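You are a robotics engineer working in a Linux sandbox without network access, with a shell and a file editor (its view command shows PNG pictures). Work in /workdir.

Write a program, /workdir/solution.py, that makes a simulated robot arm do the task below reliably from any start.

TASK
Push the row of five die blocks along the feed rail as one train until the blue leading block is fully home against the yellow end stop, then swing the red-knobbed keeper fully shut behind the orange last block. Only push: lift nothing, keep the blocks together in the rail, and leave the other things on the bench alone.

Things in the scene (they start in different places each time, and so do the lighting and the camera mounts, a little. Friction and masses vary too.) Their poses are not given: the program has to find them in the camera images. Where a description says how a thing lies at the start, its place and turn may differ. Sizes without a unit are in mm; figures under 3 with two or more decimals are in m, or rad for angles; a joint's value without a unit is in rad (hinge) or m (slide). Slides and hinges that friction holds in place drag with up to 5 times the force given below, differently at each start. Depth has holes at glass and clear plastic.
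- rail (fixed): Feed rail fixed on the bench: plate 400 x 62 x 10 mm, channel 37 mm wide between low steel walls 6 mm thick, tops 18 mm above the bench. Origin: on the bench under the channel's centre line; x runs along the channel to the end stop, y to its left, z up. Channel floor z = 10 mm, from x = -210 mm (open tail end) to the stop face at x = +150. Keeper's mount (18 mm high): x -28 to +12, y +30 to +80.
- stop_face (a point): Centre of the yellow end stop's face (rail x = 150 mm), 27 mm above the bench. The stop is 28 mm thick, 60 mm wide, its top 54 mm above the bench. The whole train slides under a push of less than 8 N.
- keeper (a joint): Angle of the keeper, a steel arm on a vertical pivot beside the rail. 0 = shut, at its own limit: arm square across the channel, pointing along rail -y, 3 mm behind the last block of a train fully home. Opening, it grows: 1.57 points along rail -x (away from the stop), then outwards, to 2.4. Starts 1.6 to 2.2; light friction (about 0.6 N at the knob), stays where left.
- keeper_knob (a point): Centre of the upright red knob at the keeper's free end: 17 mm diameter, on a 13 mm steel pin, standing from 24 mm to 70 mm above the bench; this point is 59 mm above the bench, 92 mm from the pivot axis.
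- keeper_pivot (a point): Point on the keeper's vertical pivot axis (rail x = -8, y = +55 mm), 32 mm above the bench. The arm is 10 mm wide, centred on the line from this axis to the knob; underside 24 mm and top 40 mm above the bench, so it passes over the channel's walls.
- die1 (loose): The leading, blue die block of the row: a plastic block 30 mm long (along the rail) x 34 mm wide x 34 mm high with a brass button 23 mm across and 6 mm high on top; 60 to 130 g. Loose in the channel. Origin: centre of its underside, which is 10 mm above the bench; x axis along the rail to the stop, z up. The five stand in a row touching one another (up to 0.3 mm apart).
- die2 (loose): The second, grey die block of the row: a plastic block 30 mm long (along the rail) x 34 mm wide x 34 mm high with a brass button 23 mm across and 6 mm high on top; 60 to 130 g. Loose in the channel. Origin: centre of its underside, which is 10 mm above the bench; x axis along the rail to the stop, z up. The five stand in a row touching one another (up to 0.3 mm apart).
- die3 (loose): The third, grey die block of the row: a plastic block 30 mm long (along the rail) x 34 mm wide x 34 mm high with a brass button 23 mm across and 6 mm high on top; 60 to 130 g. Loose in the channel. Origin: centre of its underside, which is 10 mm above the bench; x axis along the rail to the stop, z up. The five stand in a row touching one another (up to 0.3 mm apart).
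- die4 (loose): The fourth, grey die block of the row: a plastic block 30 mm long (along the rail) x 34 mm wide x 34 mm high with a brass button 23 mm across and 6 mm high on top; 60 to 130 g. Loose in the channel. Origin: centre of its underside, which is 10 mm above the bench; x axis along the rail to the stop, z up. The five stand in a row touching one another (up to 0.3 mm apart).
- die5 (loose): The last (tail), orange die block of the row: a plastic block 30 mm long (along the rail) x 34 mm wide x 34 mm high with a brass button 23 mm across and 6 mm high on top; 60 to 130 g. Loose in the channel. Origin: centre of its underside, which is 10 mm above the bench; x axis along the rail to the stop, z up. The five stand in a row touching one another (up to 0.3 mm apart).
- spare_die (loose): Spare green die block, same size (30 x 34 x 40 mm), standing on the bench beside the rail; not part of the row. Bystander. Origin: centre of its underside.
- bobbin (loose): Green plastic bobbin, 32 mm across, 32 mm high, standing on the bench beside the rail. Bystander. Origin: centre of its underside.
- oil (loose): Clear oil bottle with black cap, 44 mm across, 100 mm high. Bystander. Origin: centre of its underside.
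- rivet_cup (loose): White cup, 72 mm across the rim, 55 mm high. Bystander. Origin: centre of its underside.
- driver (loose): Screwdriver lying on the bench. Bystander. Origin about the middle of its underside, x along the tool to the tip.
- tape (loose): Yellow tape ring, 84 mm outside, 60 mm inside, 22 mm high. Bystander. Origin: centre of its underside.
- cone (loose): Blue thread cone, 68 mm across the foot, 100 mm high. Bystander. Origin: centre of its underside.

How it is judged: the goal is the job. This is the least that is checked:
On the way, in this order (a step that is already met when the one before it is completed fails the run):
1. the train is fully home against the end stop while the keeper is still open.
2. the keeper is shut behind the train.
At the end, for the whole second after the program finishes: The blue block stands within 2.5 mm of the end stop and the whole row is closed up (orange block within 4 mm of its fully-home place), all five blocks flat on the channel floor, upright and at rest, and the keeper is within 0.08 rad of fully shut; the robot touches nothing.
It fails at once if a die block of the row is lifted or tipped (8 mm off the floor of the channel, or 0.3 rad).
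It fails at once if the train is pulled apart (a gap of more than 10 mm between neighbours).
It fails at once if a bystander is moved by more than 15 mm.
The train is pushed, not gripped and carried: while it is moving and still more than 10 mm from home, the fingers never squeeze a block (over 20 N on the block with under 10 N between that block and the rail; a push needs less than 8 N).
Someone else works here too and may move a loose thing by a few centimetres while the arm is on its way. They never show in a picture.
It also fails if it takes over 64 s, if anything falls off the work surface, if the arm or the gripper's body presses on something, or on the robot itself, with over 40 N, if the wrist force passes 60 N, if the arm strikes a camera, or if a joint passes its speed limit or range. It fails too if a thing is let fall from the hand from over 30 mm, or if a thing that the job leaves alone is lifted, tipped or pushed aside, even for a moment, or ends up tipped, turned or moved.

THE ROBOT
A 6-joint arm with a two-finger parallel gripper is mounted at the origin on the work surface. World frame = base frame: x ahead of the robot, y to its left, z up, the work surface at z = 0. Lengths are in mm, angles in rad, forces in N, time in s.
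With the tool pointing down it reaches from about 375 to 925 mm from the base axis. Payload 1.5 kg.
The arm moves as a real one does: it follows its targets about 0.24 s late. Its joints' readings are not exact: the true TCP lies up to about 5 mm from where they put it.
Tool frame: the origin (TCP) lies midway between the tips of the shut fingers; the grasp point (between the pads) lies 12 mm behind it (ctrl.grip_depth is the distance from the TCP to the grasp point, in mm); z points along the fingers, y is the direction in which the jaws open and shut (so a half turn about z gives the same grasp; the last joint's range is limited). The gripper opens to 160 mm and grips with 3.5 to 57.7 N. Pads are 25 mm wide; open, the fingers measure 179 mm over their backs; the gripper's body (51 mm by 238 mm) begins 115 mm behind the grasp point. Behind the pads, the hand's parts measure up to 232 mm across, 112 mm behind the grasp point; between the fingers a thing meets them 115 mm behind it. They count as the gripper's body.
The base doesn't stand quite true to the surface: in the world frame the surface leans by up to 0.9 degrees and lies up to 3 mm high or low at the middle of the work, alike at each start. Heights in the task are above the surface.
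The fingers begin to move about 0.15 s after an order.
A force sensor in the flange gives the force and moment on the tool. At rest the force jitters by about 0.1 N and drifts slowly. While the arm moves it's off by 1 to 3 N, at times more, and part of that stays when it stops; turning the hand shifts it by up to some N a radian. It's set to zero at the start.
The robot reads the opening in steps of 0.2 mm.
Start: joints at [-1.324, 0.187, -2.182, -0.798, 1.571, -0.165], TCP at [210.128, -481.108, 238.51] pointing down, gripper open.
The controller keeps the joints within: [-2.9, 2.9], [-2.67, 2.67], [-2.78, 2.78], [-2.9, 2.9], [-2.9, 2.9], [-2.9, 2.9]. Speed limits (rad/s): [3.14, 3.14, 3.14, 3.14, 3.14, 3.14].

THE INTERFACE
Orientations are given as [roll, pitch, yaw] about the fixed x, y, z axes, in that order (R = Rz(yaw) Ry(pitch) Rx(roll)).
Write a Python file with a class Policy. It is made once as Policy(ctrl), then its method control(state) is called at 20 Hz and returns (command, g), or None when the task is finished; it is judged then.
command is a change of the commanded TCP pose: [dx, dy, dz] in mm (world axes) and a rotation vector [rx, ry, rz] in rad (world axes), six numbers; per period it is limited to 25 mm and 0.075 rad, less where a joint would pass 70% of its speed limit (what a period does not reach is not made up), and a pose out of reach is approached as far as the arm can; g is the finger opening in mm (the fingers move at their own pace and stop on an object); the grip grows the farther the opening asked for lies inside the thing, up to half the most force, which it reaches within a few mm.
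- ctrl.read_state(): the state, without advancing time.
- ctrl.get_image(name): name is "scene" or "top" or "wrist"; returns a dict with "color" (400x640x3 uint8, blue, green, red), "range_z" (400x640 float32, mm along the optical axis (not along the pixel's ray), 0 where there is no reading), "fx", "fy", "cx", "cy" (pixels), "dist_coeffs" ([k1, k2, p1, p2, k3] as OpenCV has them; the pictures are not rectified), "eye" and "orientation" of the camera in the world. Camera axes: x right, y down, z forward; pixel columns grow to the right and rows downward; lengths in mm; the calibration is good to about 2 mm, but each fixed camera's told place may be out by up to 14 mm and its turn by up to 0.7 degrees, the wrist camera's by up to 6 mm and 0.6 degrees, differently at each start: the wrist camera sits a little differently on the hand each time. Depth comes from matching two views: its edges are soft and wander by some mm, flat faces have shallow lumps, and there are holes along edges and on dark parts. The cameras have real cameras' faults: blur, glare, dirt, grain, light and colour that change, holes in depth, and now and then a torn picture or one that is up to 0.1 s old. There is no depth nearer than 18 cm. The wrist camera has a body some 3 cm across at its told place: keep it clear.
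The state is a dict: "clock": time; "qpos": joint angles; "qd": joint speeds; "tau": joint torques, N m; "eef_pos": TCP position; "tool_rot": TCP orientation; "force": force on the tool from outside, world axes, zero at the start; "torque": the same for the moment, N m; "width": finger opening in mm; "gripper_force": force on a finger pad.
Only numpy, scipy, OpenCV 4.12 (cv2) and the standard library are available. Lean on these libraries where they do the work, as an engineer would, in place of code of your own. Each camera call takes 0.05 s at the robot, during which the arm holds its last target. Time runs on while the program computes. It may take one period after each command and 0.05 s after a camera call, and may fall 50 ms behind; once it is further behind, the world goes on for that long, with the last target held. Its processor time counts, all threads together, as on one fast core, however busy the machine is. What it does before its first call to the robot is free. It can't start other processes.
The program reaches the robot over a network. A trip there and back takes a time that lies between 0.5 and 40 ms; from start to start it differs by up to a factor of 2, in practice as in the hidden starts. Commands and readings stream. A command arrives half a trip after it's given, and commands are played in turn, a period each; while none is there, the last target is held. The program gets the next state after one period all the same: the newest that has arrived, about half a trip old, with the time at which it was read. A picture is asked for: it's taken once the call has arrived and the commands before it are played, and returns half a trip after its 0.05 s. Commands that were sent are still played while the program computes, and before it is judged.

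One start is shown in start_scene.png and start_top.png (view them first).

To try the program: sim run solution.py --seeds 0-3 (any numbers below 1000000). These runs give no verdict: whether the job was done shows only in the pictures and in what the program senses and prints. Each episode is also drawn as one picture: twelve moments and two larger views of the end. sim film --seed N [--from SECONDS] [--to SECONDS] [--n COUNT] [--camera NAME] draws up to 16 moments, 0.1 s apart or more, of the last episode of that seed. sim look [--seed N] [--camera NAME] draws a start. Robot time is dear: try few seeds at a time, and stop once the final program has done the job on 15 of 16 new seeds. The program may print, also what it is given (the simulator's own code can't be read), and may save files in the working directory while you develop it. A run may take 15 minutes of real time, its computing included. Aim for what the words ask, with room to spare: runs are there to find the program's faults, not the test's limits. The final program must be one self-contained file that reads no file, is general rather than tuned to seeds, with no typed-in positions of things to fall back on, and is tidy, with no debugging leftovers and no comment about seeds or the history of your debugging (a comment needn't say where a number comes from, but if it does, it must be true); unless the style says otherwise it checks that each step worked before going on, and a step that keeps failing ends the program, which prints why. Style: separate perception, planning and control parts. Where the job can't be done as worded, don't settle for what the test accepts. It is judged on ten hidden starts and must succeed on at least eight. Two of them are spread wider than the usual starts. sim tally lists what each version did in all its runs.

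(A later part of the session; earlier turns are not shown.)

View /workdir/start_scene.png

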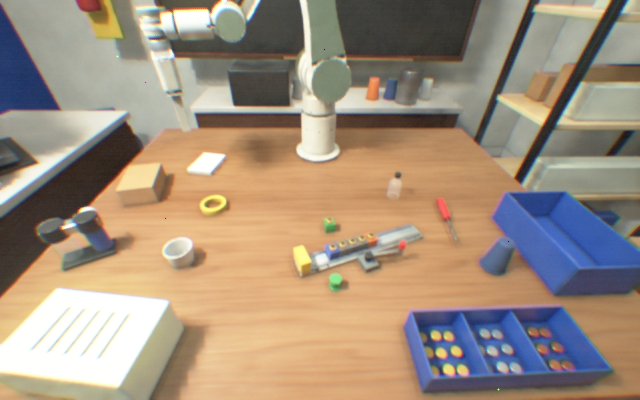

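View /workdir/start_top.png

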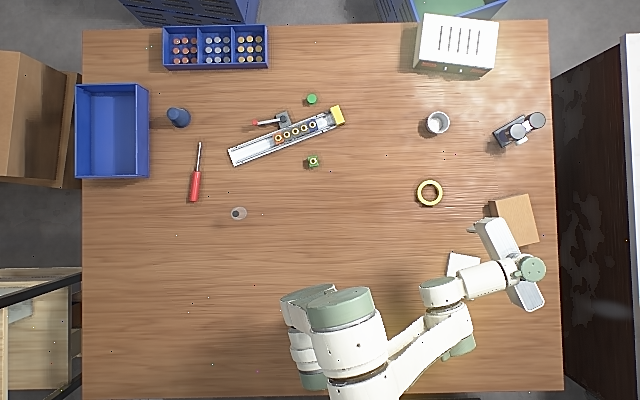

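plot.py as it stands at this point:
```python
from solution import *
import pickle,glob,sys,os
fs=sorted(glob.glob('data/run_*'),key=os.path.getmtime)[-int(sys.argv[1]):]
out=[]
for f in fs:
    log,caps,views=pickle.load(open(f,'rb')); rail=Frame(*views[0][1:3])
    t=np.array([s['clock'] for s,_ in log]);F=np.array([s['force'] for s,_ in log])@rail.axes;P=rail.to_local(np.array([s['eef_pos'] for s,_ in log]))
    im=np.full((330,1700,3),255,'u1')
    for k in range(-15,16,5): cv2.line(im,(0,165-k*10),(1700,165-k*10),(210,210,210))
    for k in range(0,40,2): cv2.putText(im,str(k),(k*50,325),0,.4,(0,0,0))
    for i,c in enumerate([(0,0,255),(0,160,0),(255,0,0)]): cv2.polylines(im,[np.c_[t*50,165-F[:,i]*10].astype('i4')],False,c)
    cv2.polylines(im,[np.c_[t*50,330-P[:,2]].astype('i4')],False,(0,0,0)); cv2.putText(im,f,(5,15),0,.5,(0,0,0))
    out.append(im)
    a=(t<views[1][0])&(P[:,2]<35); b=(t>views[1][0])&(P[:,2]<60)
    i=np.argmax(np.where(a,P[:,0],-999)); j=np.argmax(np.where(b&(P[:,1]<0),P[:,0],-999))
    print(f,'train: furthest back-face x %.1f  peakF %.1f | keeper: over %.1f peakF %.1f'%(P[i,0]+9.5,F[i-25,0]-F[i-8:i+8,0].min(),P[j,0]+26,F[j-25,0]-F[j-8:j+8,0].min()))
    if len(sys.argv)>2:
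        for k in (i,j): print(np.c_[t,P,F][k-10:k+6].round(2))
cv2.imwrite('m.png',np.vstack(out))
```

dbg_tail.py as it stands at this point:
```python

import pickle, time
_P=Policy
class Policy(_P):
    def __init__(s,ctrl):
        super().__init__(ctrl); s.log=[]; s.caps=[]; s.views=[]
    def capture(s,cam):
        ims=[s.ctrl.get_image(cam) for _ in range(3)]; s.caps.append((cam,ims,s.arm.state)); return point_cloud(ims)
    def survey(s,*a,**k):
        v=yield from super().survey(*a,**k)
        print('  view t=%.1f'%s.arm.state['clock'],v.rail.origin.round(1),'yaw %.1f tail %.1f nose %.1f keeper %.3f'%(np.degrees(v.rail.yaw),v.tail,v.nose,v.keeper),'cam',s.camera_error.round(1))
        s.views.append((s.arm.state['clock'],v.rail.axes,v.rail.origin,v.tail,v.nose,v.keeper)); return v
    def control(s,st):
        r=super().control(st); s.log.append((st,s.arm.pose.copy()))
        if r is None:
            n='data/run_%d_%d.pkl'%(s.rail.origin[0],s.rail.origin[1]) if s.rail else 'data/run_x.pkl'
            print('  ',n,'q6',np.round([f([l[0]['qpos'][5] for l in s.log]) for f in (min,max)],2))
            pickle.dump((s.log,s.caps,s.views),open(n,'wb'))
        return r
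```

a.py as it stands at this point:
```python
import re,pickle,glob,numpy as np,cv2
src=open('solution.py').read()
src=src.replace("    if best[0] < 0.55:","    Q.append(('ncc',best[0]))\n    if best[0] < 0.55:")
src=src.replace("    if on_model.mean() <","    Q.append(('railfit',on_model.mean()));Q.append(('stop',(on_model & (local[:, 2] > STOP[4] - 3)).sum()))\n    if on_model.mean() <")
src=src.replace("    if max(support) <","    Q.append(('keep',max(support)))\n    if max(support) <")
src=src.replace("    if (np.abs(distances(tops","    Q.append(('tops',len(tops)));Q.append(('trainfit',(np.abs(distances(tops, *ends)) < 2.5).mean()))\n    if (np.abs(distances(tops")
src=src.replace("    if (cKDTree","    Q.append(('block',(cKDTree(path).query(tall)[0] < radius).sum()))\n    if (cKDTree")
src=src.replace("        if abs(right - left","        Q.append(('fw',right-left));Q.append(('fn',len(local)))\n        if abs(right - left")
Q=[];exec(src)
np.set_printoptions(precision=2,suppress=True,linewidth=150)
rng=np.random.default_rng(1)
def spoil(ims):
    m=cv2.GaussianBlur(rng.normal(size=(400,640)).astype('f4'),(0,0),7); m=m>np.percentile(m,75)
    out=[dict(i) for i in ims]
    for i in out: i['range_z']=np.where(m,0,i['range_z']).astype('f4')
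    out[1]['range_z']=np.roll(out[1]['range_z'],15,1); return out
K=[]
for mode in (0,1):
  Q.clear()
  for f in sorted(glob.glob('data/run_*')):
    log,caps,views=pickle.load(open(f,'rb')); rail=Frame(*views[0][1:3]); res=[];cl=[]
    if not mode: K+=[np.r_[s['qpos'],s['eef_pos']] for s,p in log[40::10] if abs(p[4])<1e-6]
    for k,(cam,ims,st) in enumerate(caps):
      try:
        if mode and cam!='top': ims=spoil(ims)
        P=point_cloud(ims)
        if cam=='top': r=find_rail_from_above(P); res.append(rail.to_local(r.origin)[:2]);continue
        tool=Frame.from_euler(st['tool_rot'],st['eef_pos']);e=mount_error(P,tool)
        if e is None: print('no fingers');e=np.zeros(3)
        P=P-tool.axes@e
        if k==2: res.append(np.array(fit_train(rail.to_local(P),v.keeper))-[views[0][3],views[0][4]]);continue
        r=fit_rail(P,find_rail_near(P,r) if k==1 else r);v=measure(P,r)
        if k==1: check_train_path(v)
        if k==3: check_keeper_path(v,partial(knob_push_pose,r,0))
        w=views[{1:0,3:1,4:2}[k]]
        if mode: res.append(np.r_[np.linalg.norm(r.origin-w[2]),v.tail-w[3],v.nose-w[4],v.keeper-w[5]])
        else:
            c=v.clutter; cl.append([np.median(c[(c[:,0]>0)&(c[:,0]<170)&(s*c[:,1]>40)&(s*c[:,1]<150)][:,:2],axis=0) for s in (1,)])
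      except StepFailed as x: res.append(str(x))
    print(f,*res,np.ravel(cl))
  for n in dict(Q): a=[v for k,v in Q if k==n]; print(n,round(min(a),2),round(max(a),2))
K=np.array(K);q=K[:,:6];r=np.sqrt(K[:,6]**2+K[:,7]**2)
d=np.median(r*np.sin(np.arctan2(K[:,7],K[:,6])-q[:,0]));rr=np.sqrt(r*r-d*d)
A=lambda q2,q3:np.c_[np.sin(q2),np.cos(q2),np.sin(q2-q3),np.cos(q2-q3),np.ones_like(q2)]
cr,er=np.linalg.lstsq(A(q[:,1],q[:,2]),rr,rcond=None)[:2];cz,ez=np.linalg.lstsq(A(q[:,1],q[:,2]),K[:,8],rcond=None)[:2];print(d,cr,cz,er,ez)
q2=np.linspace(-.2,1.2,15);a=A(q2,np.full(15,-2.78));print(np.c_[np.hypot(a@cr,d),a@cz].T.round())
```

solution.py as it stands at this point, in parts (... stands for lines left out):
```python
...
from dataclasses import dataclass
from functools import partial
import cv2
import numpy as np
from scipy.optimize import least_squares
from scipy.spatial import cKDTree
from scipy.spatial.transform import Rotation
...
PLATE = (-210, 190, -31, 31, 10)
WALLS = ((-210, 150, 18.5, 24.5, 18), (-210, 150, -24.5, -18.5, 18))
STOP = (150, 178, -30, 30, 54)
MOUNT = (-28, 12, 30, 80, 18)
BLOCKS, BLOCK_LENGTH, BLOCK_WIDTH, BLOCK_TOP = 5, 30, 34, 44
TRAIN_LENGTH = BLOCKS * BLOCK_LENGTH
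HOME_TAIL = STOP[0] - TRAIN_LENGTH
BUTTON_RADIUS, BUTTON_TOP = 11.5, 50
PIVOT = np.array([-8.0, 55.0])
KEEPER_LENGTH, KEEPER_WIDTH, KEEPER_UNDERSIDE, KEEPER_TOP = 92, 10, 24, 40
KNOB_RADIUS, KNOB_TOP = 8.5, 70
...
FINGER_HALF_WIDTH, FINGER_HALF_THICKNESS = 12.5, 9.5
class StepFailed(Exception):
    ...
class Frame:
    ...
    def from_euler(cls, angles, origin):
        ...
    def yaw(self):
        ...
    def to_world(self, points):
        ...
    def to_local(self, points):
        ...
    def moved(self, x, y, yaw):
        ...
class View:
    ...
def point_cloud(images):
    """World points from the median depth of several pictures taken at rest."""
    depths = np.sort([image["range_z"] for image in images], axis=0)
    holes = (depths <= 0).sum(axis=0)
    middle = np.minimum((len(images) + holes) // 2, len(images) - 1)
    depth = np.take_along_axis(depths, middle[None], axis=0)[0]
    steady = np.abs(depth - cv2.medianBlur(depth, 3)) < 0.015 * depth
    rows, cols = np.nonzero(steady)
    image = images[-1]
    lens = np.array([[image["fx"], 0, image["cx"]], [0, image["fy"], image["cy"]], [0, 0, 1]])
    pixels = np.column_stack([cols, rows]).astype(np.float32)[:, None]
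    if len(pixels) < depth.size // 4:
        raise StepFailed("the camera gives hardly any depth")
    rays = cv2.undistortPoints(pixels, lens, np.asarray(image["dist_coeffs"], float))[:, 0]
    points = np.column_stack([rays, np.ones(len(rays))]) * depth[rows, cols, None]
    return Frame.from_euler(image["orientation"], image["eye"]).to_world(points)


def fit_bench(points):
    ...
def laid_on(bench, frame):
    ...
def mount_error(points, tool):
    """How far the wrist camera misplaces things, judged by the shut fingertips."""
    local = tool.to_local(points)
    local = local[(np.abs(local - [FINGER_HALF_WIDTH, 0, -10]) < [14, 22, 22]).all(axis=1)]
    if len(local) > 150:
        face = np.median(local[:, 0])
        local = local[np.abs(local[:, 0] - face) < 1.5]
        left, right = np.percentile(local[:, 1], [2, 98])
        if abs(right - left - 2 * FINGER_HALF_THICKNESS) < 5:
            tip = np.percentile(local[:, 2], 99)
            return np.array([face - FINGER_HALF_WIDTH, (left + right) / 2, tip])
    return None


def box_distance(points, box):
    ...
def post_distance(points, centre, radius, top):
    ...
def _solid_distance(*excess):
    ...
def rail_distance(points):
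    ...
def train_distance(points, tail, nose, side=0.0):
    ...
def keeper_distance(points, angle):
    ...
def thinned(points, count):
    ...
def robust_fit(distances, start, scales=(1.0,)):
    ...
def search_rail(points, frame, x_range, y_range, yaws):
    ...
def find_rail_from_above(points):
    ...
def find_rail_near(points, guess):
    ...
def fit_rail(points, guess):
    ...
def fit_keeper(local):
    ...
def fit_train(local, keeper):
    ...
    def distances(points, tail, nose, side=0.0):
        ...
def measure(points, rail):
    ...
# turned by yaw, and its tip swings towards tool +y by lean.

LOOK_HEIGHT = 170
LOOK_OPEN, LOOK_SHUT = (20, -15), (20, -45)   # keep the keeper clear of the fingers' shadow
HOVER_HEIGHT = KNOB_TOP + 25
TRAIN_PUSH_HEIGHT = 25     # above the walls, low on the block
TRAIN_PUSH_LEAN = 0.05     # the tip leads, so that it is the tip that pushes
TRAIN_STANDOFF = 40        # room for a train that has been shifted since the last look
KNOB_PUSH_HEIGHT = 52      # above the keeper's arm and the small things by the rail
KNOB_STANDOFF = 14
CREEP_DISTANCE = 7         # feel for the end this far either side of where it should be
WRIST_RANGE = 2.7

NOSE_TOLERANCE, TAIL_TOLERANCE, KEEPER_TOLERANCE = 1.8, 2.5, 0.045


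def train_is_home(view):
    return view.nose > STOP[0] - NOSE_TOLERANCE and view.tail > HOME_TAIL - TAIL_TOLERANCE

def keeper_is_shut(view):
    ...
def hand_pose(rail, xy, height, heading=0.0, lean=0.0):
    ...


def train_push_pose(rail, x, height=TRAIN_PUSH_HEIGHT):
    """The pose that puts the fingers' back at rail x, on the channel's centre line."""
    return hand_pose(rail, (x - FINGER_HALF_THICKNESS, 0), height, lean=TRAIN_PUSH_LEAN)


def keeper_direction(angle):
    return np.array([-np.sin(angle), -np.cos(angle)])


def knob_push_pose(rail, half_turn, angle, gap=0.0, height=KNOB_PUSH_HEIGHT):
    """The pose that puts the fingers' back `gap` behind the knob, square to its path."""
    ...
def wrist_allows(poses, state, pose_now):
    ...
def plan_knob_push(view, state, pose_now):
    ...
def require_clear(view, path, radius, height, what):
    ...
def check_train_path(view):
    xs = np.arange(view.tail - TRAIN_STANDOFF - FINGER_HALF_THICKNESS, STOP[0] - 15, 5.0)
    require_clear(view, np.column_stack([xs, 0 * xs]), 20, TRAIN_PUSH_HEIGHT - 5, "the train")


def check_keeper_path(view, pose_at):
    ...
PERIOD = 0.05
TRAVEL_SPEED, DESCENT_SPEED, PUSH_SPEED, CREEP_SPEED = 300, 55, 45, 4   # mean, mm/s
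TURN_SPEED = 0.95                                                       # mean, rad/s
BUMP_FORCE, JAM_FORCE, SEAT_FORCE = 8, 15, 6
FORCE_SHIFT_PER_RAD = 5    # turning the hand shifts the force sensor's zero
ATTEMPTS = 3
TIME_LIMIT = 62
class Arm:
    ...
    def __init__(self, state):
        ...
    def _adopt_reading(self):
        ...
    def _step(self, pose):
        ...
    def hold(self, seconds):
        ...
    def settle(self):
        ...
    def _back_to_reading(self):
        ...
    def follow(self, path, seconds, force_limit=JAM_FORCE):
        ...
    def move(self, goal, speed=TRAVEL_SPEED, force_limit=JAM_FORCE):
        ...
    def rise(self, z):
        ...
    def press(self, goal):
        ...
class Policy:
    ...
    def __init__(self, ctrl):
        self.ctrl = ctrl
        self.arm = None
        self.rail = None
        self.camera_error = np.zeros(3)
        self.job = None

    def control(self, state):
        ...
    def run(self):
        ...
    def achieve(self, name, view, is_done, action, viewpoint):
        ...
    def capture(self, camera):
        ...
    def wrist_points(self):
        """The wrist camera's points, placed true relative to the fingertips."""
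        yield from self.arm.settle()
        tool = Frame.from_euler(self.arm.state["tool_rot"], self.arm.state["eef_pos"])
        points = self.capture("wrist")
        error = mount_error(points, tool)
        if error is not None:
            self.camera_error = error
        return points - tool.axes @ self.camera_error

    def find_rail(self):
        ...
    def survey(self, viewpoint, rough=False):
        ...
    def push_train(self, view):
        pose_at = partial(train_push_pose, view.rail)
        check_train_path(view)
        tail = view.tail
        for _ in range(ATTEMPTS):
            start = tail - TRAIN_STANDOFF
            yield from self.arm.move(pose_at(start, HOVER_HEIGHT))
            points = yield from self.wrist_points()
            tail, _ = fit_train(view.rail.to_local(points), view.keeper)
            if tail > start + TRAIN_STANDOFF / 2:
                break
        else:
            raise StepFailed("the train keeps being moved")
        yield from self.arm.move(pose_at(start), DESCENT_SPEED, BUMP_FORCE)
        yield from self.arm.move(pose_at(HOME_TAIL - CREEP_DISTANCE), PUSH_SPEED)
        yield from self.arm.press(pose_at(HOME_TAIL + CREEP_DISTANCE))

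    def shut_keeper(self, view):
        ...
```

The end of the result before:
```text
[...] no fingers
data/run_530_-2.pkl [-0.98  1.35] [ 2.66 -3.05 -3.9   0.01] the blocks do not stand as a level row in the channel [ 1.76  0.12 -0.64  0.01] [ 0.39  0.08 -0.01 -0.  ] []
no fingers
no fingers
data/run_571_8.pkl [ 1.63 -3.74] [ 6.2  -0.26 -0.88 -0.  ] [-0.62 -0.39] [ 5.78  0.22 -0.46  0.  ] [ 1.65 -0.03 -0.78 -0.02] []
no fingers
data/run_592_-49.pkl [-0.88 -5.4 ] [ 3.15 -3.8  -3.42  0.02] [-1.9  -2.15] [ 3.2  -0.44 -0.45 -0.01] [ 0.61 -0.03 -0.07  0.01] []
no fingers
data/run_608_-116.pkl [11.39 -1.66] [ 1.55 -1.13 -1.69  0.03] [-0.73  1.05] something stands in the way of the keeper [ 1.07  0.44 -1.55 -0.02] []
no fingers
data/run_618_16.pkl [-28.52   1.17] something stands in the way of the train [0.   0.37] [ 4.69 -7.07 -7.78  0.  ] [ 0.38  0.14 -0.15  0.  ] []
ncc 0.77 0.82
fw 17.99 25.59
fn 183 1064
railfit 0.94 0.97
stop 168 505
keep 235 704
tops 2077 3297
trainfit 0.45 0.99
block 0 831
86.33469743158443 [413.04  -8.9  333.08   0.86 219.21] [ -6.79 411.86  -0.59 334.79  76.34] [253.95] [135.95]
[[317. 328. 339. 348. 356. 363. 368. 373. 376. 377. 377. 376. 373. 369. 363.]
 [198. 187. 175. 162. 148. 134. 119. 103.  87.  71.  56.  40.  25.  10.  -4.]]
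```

```bash
cd /workdir; python3 - <<'E'
s=open('solution.py').read()
def rep(a,b):
    global s
    assert s.count(a)==1,a
    s=s.replace(a,b)
rep('''    """World points from the median depth of several pictures taken at rest."""
    depths = np.sort([image["range_z"] for image in images], axis=0)
    holes = (depths <= 0).sum(axis=0)
    middle = np.minimum((len(images) + holes) // 2, len(images) - 1)
    depth = np.take_along_axis(depths, middle[None], axis=0)[0]
    steady = np.abs(depth - cv2.medianBlur(depth, 3)) < 0.015 * depth
    rows, cols = np.nonzero(steady)
''','''    """World points from three pictures taken at rest, where two of them agree in depth."""
    near, depth, far = np.sort([image["range_z"] for image in images], axis=0)
    scatter = np.maximum(np.minimum(depth - near, far - depth),
                         np.abs(depth - cv2.medianBlur(depth, 3)))
    rows, cols = np.nonzero(scatter < 0.015 * depth)
''')
rep('''TRAIN_STANDOFF = 40        # room for a train that has been shifted since the last look
''','''TRAIN_STANDOFF = 50        # room for a train that has been shifted since the last look
LEAST_STANDOFF = 14
''')
rep("WRIST_RANGE = 2.7\n","INNER_REACH = 380\nWRIST_RANGE = 2.8\n")
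rep('''def keeper_direction(angle):''','''def train_push_start(rail, tail):
    """Rail x at which the fingers go down: as far behind the train as reach allows."""
    for standoff in range(TRAIN_STANDOFF, LEAST_STANDOFF, -2):
        if np.hypot(*train_push_pose(rail, tail - standoff)[:2]) > INNER_REACH:
            return tail - standoff
    return tail - LEAST_STANDOFF


def keeper_direction(angle):''')
rep('''    xs = np.arange(view.tail - TRAIN_STANDOFF - FINGER_HALF_THICKNESS, STOP[0] - 15, 5.0)
''','''    start = train_push_start(view.rail, view.tail) - FINGER_HALF_THICKNESS
    xs = np.arange(start, STOP[0] - 15, 5.0)
''')
rep('''            start = tail - TRAIN_STANDOFF
            yield from self.arm.move(pose_at(start, HOVER_HEIGHT))
            points = yield from self.wrist_points()
            tail, _ = fit_train(view.rail.to_local(points), view.keeper)
            if tail > start + TRAIN_STANDOFF / 2:
                break
''','''            start = train_push_start(view.rail, tail)
            yield from self.arm.move(pose_at(start, HOVER_HEIGHT))
            points = yield from self.wrist_points()
            local = laid_on(fit_bench(points), view.rail).to_local(points)
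            expected, (tail, _) = tail, fit_train(local, view.keeper)
            if tail > expected - LEAST_STANDOFF / 2:
                break
''')
rep("self.camera_error = np.zeros(3)","self.mount_errors = []")
rep('''            self.camera_error = error
        return points - tool.axes @ self.camera_error
''','''            self.mount_errors.append(error)
        if not self.mount_errors:
            print("The fingertips are not in view; using the wrist camera's told mount.")
            return points
        return points - tool.axes @ np.median(self.mount_errors, axis=0)
''')
rep('''    """How far the wrist camera misplaces things, judged by the shut fingertips."""''','''    """How far the wrist camera misplaces the shut fingertips; None if they don't show."""''')
open('solution.py','w').write(s)
E
sed -i 's/s.camera_error.round(1)/np.median(s.mount_errors,axis=0).round(1)/' dbg_tail.py
sed -i 's/res.append(np.array(fit_train(rail.to_local(P)/res.append(np.array(fit_train(laid_on(fit_bench(P),rail).to_local(P)/; /^K=np.array/,$d' a.py; python3 a.py
cat solution.py dbg_tail.py > inj.py; cat >> inj.py <<'E'
_press=Arm.press; _n=[0]
def press(self,goal):
    _n[0]+=1
    if _n[0]%2: 
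        yield from self.move(self.pose-(goal-self.pose)*.5,PUSH_SPEED)
    else: yield from _press(self,goal)
Arm.press=press
def plan_knob_push(view,state,pose_now):
    p=partial(knob_push_pose,view.rail,np.pi); print('flip allowed',wrist_allows([p(view.keeper),p(0.)],state,pose_now)); return p
E
sim run inj.py --seeds 0; python3 plot.py 1
```

View /workdir/m.png

```text
data/run_473_-27.pkl [ -4.58 -14.47] [-0.2  -0.57] [75.28 91.17 75.82 91.63 75.32 91.65]
data/run_499_1.pkl [-2.18  2.88] [-0.08 -0.04] [104.89  98.14 105.13  97.92 104.83  98.47]
data/run_508_-39.pkl [-12.36   9.87] [-1.52 -1.42] [67.11 78.43 67.54 78.77 67.39 78.  ]
data/run_530_-2.pkl [-0.98  1.35] [-0.67 -1.11] [95.52 90.11 95.86 90.21 95.84 90.23]
data/run_571_8.pkl [ 1.63 -3.74] [-0.19 -0.17] [90.19 93.89 90.99 94.01 90.42 93.46]
data/run_592_-49.pkl [-0.87 -5.41] [-1.67 -1.65] [61.18 98.18 61.35 98.5  61.53 95.23]
data/run_608_-116.pkl [11.39 -1.66] [-0.35 -0.19] [109.41  85.43 109.2   86.05 109.35  84.96]
data/run_618_16.pkl [-28.52   1.17] [-0.26 -0.25] [127.04  90.87 127.96  90.77 127.66  91.01]
ncc 0.79 0.82
fw 18.03 18.57
fn 591 840
railfit 0.96 0.99
stop 375 450
keep 356 703
tops 2287 3010
trainfit 1.0 1.0
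block 0 0
data/run_473_-27.pkl [ -4.58 -14.47] [6.91 0.13 0.17 0.  ] [-0.2  -0.85] [ 2.12  0.28 -0.34  0.  ] [ 2.61  1.02 -0.29 -0.01] []
data/run_499_1.pkl [-2.18  2.88] [ 1.49 -0.42 -0.74  0.03] [-0.12 -0.36] [ 0.55  0.34 -0.17  0.  ] [ 1.39  0.19  0.02 -0.02] []
data/run_508_-39.pkl [-12.36   9.87] [ 0.82  0.13 -0.29 -0.  ] [-1.65 -1.84] [ 1.05 -0.13 -0.07  0.  ] [ 2.56 -0.57  0.06 -0.01] []
no fingers
data/run_530_-2.pkl [-0.98  1.35] [ 0.92  0.37 -0.36  0.01] [-0.68 -1.23] [ 4.9  -0.14 -0.55 -0.01] [ 1.02  0.37 -0.13 -0.03] []
data/run_571_8.pkl [ 1.63 -3.74] [ 1.8   0.2  -0.46 -0.  ] [-1.92 -2.48] [1.24 0.54 0.05 0.01] [ 1.1   0.85  0.25 -0.02] []
data/run_592_-49.pkl [-0.87 -5.41] [ 1.5  -0.3  -0.27  0.01] [-1.65 -1.78] [ 0.71 -0.14 -0.34  0.  ] [ 1.24  0.18  0.13 -0.02] []
data/run_608_-116.pkl [11.39 -1.66] [ 1.04 -0.1  -0.55  0.01] [-0.73 -0.56] [ 0.84  0.05 -0.41 -0.  ] [ 1.08 -0.05  0.19 -0.01] []
data/run_618_16.pkl [-28.52   1.17] [ 1.04  0.28 -0.52 -0.01] [-0.38 -0.37] [ 0.91  0.35 -0.64  0.  ] [1.83 0.28 0.66 0.  ] []
ncc 0.78 0.82
fw 15.46 18.78
fn 227 799
railfit 0.96 0.99
stop 127 544
keep 208 738
tops 2018 3373
trainfit 1.0 1.0
block 0 0
seed 0: ran (46.98 s, 1.01 s of it while the program computed)
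  peaks (forces smoothed over 0.04 s; joint_speed as a share of its limit): {'wrist_N': 9.89, 'joint_speed': 0.43}
  printed:
      view t=3.1 [499.1   2.1  -3.3] yaw -118.2 tail -65.7 nose 85.6 keeper 2.076 cam [-3.3 -0.1 -4.4]
      view t=11.2 [499.    2.   -3.2] yaw -118.3 tail -7.2 nose 143.3 keeper 2.076 cam [-3.3  0.  -4.3]
    After pushing the train home: 6.7 mm from the stop, tail 7.2 mm from home, keeper at 2.076 rad
      view t=20.5 [499.1   2.2  -2.8] yaw -118.3 tail 0.2 nose 151.0 keeper 2.076 cam [-3.3  0.  -3.9]
    After pushing the train home: -1.0 mm from the stop, tail -0.2 mm from home, keeper at 2.076 rad
    flip allowed True
      view t=32.5 [499.1   2.   -3. ] yaw -118.3 tail 0.0 nose 151.2 keeper 0.102 cam [-3.3  0.  -4. ]
    After shutting the keeper: -1.2 mm from the stop, tail -0.0 mm from home, keeper at 0.102 rad
    flip allowed True
      view t=45.3 [499.3   2.1  -2.8] yaw -118.3 tail 0.2 nose 151.1 keeper -0.003 cam [-3.3  0.  -3.9]
    After shutting the keeper: -1.1 mm from the stop, tail -0.2 mm from home, keeper at -0.003 rad
    Done: the train is home and the keeper is shut.
       data/run_499_2.pkl q6 [-2.72  0.52]
seed 0 drawn, picture: /workdir/pics/film_16_0.png
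1 run
data/run_499_2.pkl train: furthest back-face x -8.3  peakF 2.2 | keeper: over 15.4 peakF 7.5
```

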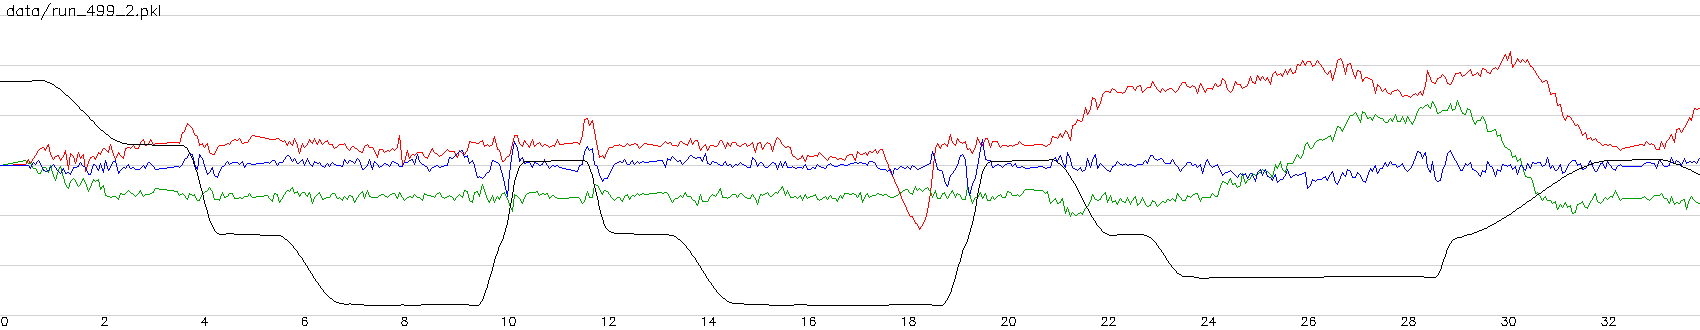

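```bash
cd /workdir; sim run solution.py --seeds 1000-1007
```

```text
seed 1000: ran (29.03 s, 0.72 s of it while the program computed)
  peaks (forces smoothed over 0.04 s; joint_speed as a share of its limit): {'wrist_N': 7.9, 'joint_speed': 0.47}
  printed:
    After pushing the train home: -0.9 mm from the stop, tail 0.1 mm from home, keeper at 1.910 rad
    After shutting the keeper: -0.6 mm from the stop, tail 0.0 mm from home, keeper at 0.009 rad
    Done: the train is home and the keeper is shut.
seed 1001: ran (28.18 s, 0.71 s of it while the program computed)
  peaks (forces smoothed over 0.04 s; joint_speed as a share of its limit): {'wrist_N': 12.57, 'joint_speed': 0.52}
  printed:
    After pushing the train home: -1.1 mm from the stop, tail -0.3 mm from home, keeper at 1.642 rad
    After shutting the keeper: -0.8 mm from the stop, tail -0.4 mm from home, keeper at 0.006 rad
    Done: the train is home and the keeper is shut.
seed 1002: ran (28.74 s, 0.72 s of it while the program computed)
  peaks (forces smoothed over 0.04 s; joint_speed as a share of its limit): {'wrist_N': 10.43, 'joint_speed': 0.47}
  printed:
    After pushing the train home: -1.0 mm from the stop, tail -0.3 mm from home, keeper at 1.792 rad
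    After shutting the keeper: -1.0 mm from the stop, tail -0.4 mm from home, keeper at -0.005 rad
    Done: the train is home and the keeper is shut.
seed 1003: ran (28.88 s, 0.72 s of it while the program computed)
  peaks (forces smoothed over 0.04 s; joint_speed as a share of its limit): {'wrist_N': 14.74, 'joint_speed': 0.49}
  printed:
    After pushing the train home: -1.0 mm from the stop, tail -0.7 mm from home, keeper at 2.048 rad
    After shutting the keeper: -1.2 mm from the stop, tail -0.9 mm from home, keeper at -0.008 rad
    Done: the train is home and the keeper is shut.
seed 1004: ran (28.95 s, 0.69 s of it while the program computed)
  peaks (forces smoothed over 0.04 s; joint_speed as a share of its limit): {'wrist_N': 9.91, 'joint_speed': 0.48}
  printed:
    After pushing the train home: -0.8 mm from the stop, tail -0.9 mm from home, keeper at 1.970 rad
    After shutting the keeper: -0.9 mm from the stop, tail -1.0 mm from home, keeper at -0.009 rad
    Done: the train is home and the keeper is shut.
seed 1005: ran (29.14 s, 0.74 s of it while the program computed)
  peaks (forces smoothed over 0.04 s; joint_speed as a share of its limit): {'wrist_N': 8.7, 'joint_speed': 0.48}
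  printed:
    After pushing the train home: -0.8 mm from the stop, tail -0.5 mm from home, keeper at 2.102 rad
    After shutting the keeper: -1.0 mm from the stop, tail -1.3 mm from home, keeper at -0.002 rad
    Done: the train is home and the keeper is shut.
seed 1006: ran (29.54 s, 0.76 s of it while the program computed)
  peaks (forces smoothed over 0.04 s; joint_speed as a share of its limit): {'wrist_N': 9.71, 'joint_speed': 0.48}
  printed:
    After pushing the train home: -1.1 mm from the stop, tail -0.9 mm from home, keeper at 2.079 rad
    After shutting the keeper: -0.8 mm from the stop, tail -0.6 mm from home, keeper at 0.001 rad
    Done: the train is home and the keeper is shut.
seed 1007: ran (28.71 s, 0.7 s of it while the program computed)
  peaks (forces smoothed over 0.04 s; joint_speed as a share of its limit): {'wrist_N': 11.09, 'joint_speed': 0.46}
  printed:
    After pushing the train home: -0.8 mm from the stop, tail -0.2 mm from home, keeper at 1.943 rad
    After shutting the keeper: -0.7 mm from the stop, tail 0.1 mm from home, keeper at 0.008 rad
    Done: the train is home and the keeper is shut.
seed 1000 drawn, picture: /workdir/pics/film_24_1000.png
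seed 1001 drawn, picture: /workdir/pics/film_24_1001.png
seed 1002 drawn, picture: /workdir/pics/film_24_1002.png
seed 1003 drawn, picture: /workdir/pics/film_24_1003.png
seed 1004 drawn, picture: /workdir/pics/film_24_1004.png
seed 1005 drawn, picture: /workdir/pics/film_24_1005.png
seed 1006 drawn, picture: /workdir/pics/film_24_1006.png
seed 1007 drawn, picture: /workdir/pics/film_24_1007.png
8 run
```

```bash
cd /workdir; sim run solution.py --seeds 1008-1015 | grep -v drawn; python3 -c "
import cv2,numpy as np,glob
im=[cv2.imread(glob.glob(f'pics/film_*_{s}.png')[0]) for s in range(1000,1016)]
c=[i[675:1000,:600] for i in im]
cv2.imwrite('m.png',np.vstack([np.hstack([cv2.resize(x,None,fx=.8,fy=.8) for x in c[i:i+4]]) for i in range(0,16,4)]))"
```

View /workdir/m.png

```text
seed 1008: ran (30.24 s, 0.75 s of it while the program computed)
  peaks (forces smoothed over 0.04 s; joint_speed as a share of its limit): {'wrist_N': 15.0, 'joint_speed': 0.49}
  printed:
    After pushing the train home: -1.2 mm from the stop, tail -1.5 mm from home, keeper at 2.194 rad
    After shutting the keeper: -0.8 mm from the stop, tail -1.0 mm from home, keeper at -0.002 rad
    Done: the train is home and the keeper is shut.
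seed 1009: ran (29.48 s, 0.69 s of it while the program computed)
  peaks (forces smoothed over 0.04 s; joint_speed as a share of its limit): {'wrist_N': 9.03, 'joint_speed': 0.47}
  printed:
    After pushing the train home: -0.9 mm from the stop, tail -0.9 mm from home, keeper at 2.096 rad
    After shutting the keeper: -1.3 mm from the stop, tail -1.2 mm from home, keeper at -0.006 rad
    Done: the train is home and the keeper is shut.
seed 1010: ran (29.15 s, 0.67 s of it while the program computed)
  peaks (forces smoothed over 0.04 s; joint_speed as a share of its limit): {'wrist_N': 13.19, 'joint_speed': 0.49}
  printed:
    After pushing the train home: -1.3 mm from the stop, tail -0.5 mm from home, keeper at 2.105 rad
    After shutting the keeper: -1.0 mm from the stop, tail -0.7 mm from home, keeper at 0.004 rad
    Done: the train is home and the keeper is shut.
seed 1011: ran (27.85 s, 0.74 s of it while the program computed)
  peaks (forces smoothed over 0.04 s; joint_speed as a share of its limit): {'wrist_N': 9.63, 'joint_speed': 0.48}
  printed:
    After pushing the train home: -0.9 mm from the stop, tail -0.3 mm from home, keeper at 1.652 rad
    After shutting the keeper: -0.8 mm from the stop, tail -0.1 mm from home, keeper at 0.006 rad
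    Done: the train is home and the keeper is shut.
seed 1012: ran (28.78 s, 0.64 s of it while the program computed)
  peaks (forces smoothed over 0.04 s; joint_speed as a share of its limit): {'wrist_N': 12.82, 'joint_speed': 0.51}
  printed:
    After pushing the train home: -1.1 mm from the stop, tail -0.8 mm from home, keeper at 1.894 rad
    After shutting the keeper: -1.1 mm from the stop, tail -0.5 mm from home, keeper at 0.006 rad
    Done: the train is home and the keeper is shut.
seed 1013: ran (28.99 s, 0.71 s of it while the program computed)
  peaks (forces smoothed over 0.04 s; joint_speed as a share of its limit): {'wrist_N': 12.47, 'joint_speed': 0.49}
  printed:
    After pushing the train home: -1.2 mm from the stop, tail -0.8 mm from home, keeper at 2.021 rad
    After shutting the keeper: -1.1 mm from the stop, tail -0.9 mm from home, keeper at -0.006 rad
    Done: the train is home and the keeper is shut.
seed 1014: ran (29.61 s, 0.64 s of it while the program computed)
  peaks (forces smoothed over 0.04 s; joint_speed as a share of its limit): {'wrist_N': 14.44, 'joint_speed': 0.51}
  printed:
    After pushing the train home: -0.4 mm from the stop, tail -0.5 mm from home, keeper at 1.904 rad
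    After shutting the keeper: -1.1 mm from the stop, tail -0.8 mm from home, keeper at -0.003 rad
    Done: the train is home and the keeper is shut.
seed 1015: ran (28.73 s, 0.63 s of it while the program computed)
  peaks (forces smoothed over 0.04 s; joint_speed as a share of its limit): {'wrist_N': 13.54, 'joint_speed': 0.46}
  printed:
    After pushing the train home: -0.9 mm from the stop, tail -0.7 mm from home, keeper at 1.609 rad
    After shutting the keeper: -0.9 mm from the stop, tail -0.9 mm from home, keeper at -0.008 rad
    Done: the train is home and the keeper is shut.
8 run
```

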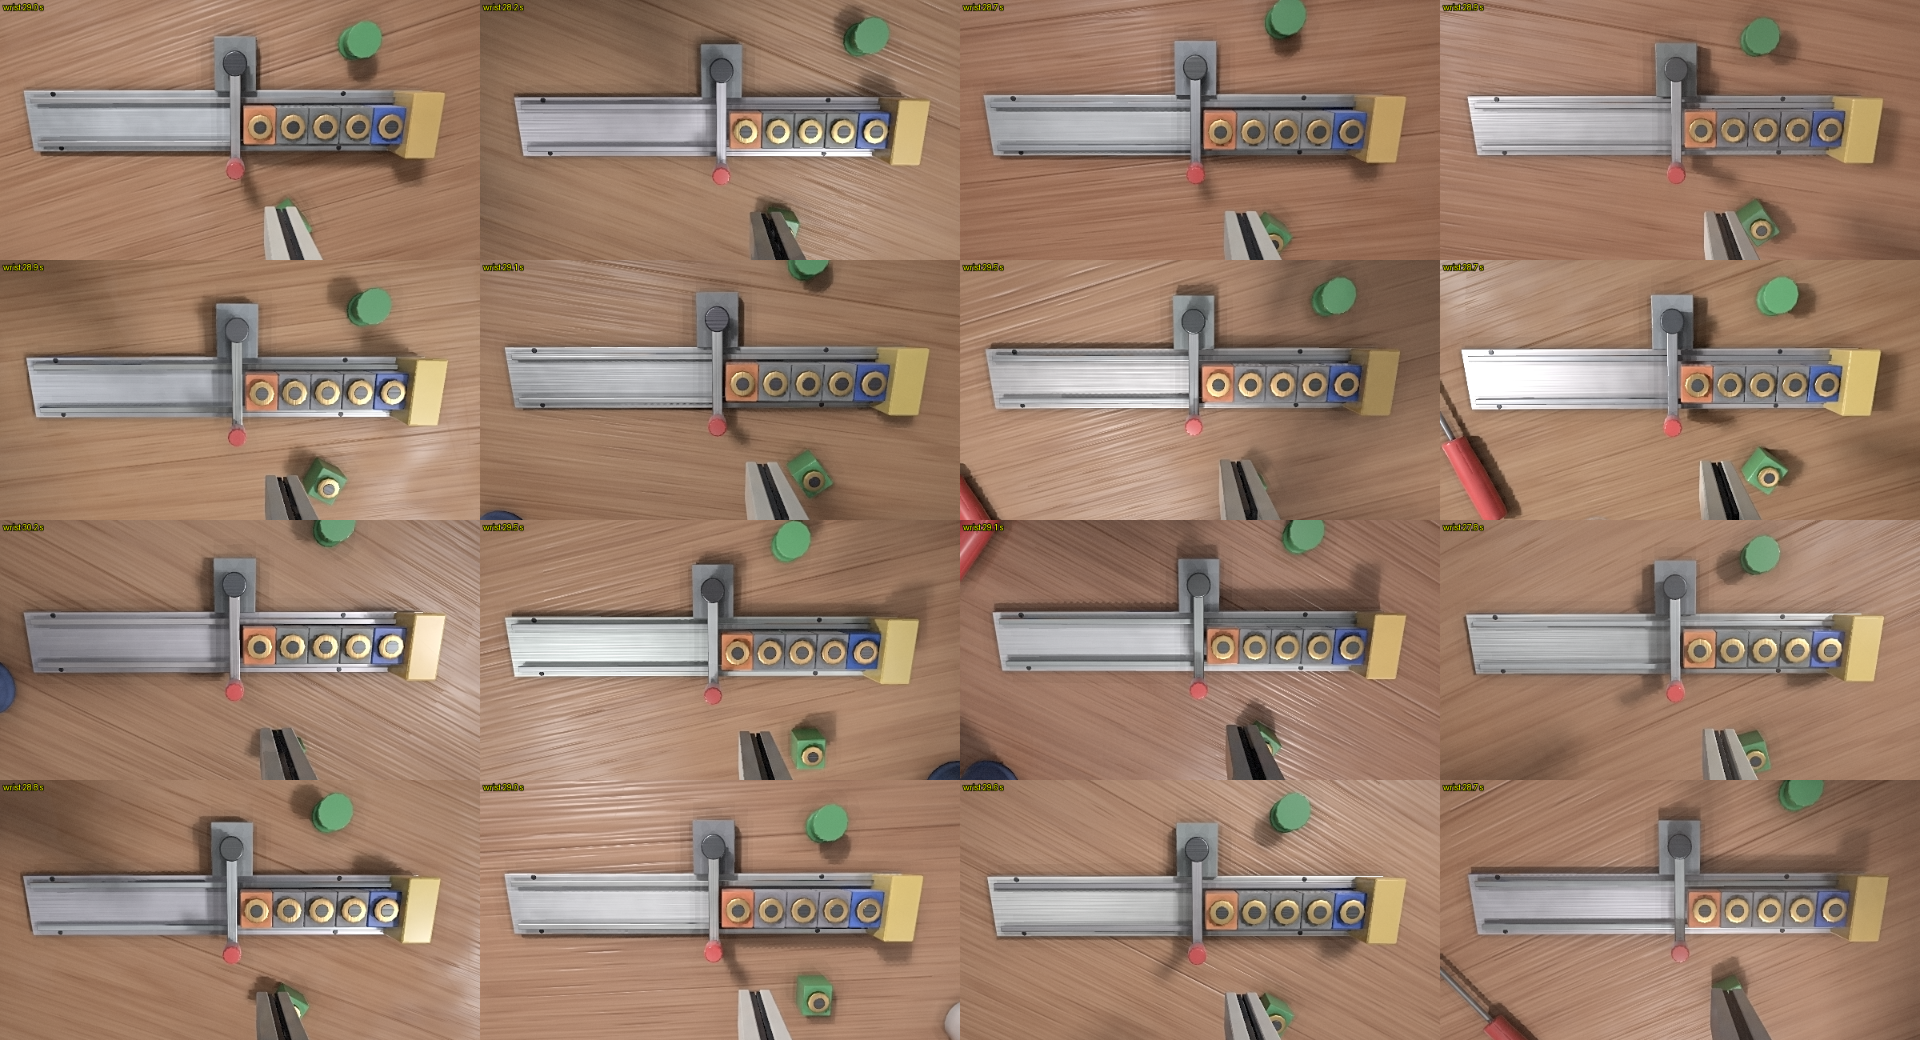

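```bash
cd /workdir; rm -rf a.py base.py probe*.py dbg*.py inj.py plot.py m.png m2.png data __pycache__; sim tally; ls; grep -nE "seed|pickle|open\(" solution.py; wc -l solution.py
```

```text
version 1, probe0.py: 4 runs, on seeds 0-3; peak wrist force 0 N, highest fall 0 mm, largest shift of a thing to be left alone 0 mm
version 2, probe1.py: 3 runs, on seeds 0-2; peak wrist force 2 N, highest fall 0 mm, largest shift of a thing to be left alone 0 mm
version 3, dbg.py: 2 runs, on seeds 0-1; peak wrist force 14 N, highest fall 0 mm, largest shift of a thing to be left alone 0 mm
version 4, dbg.py: 6 runs, on seeds 2-7; peak wrist force 12 N, highest fall 0 mm, largest shift of a thing to be left alone 0 mm
version 5, inj.py: 1 runs, on seeds 0; peak wrist force 10 N, highest fall 0 mm, largest shift of a thing to be left alone 0 mm
version 6, solution.py as it stands: 16 runs, on seeds 1000-1015; peak wrist force 15 N, highest fall 0 mm, largest shift of a thing to be left alone 0 mm
pics
solution.py
start_scene.png
start_top.png
594 solution.py
```

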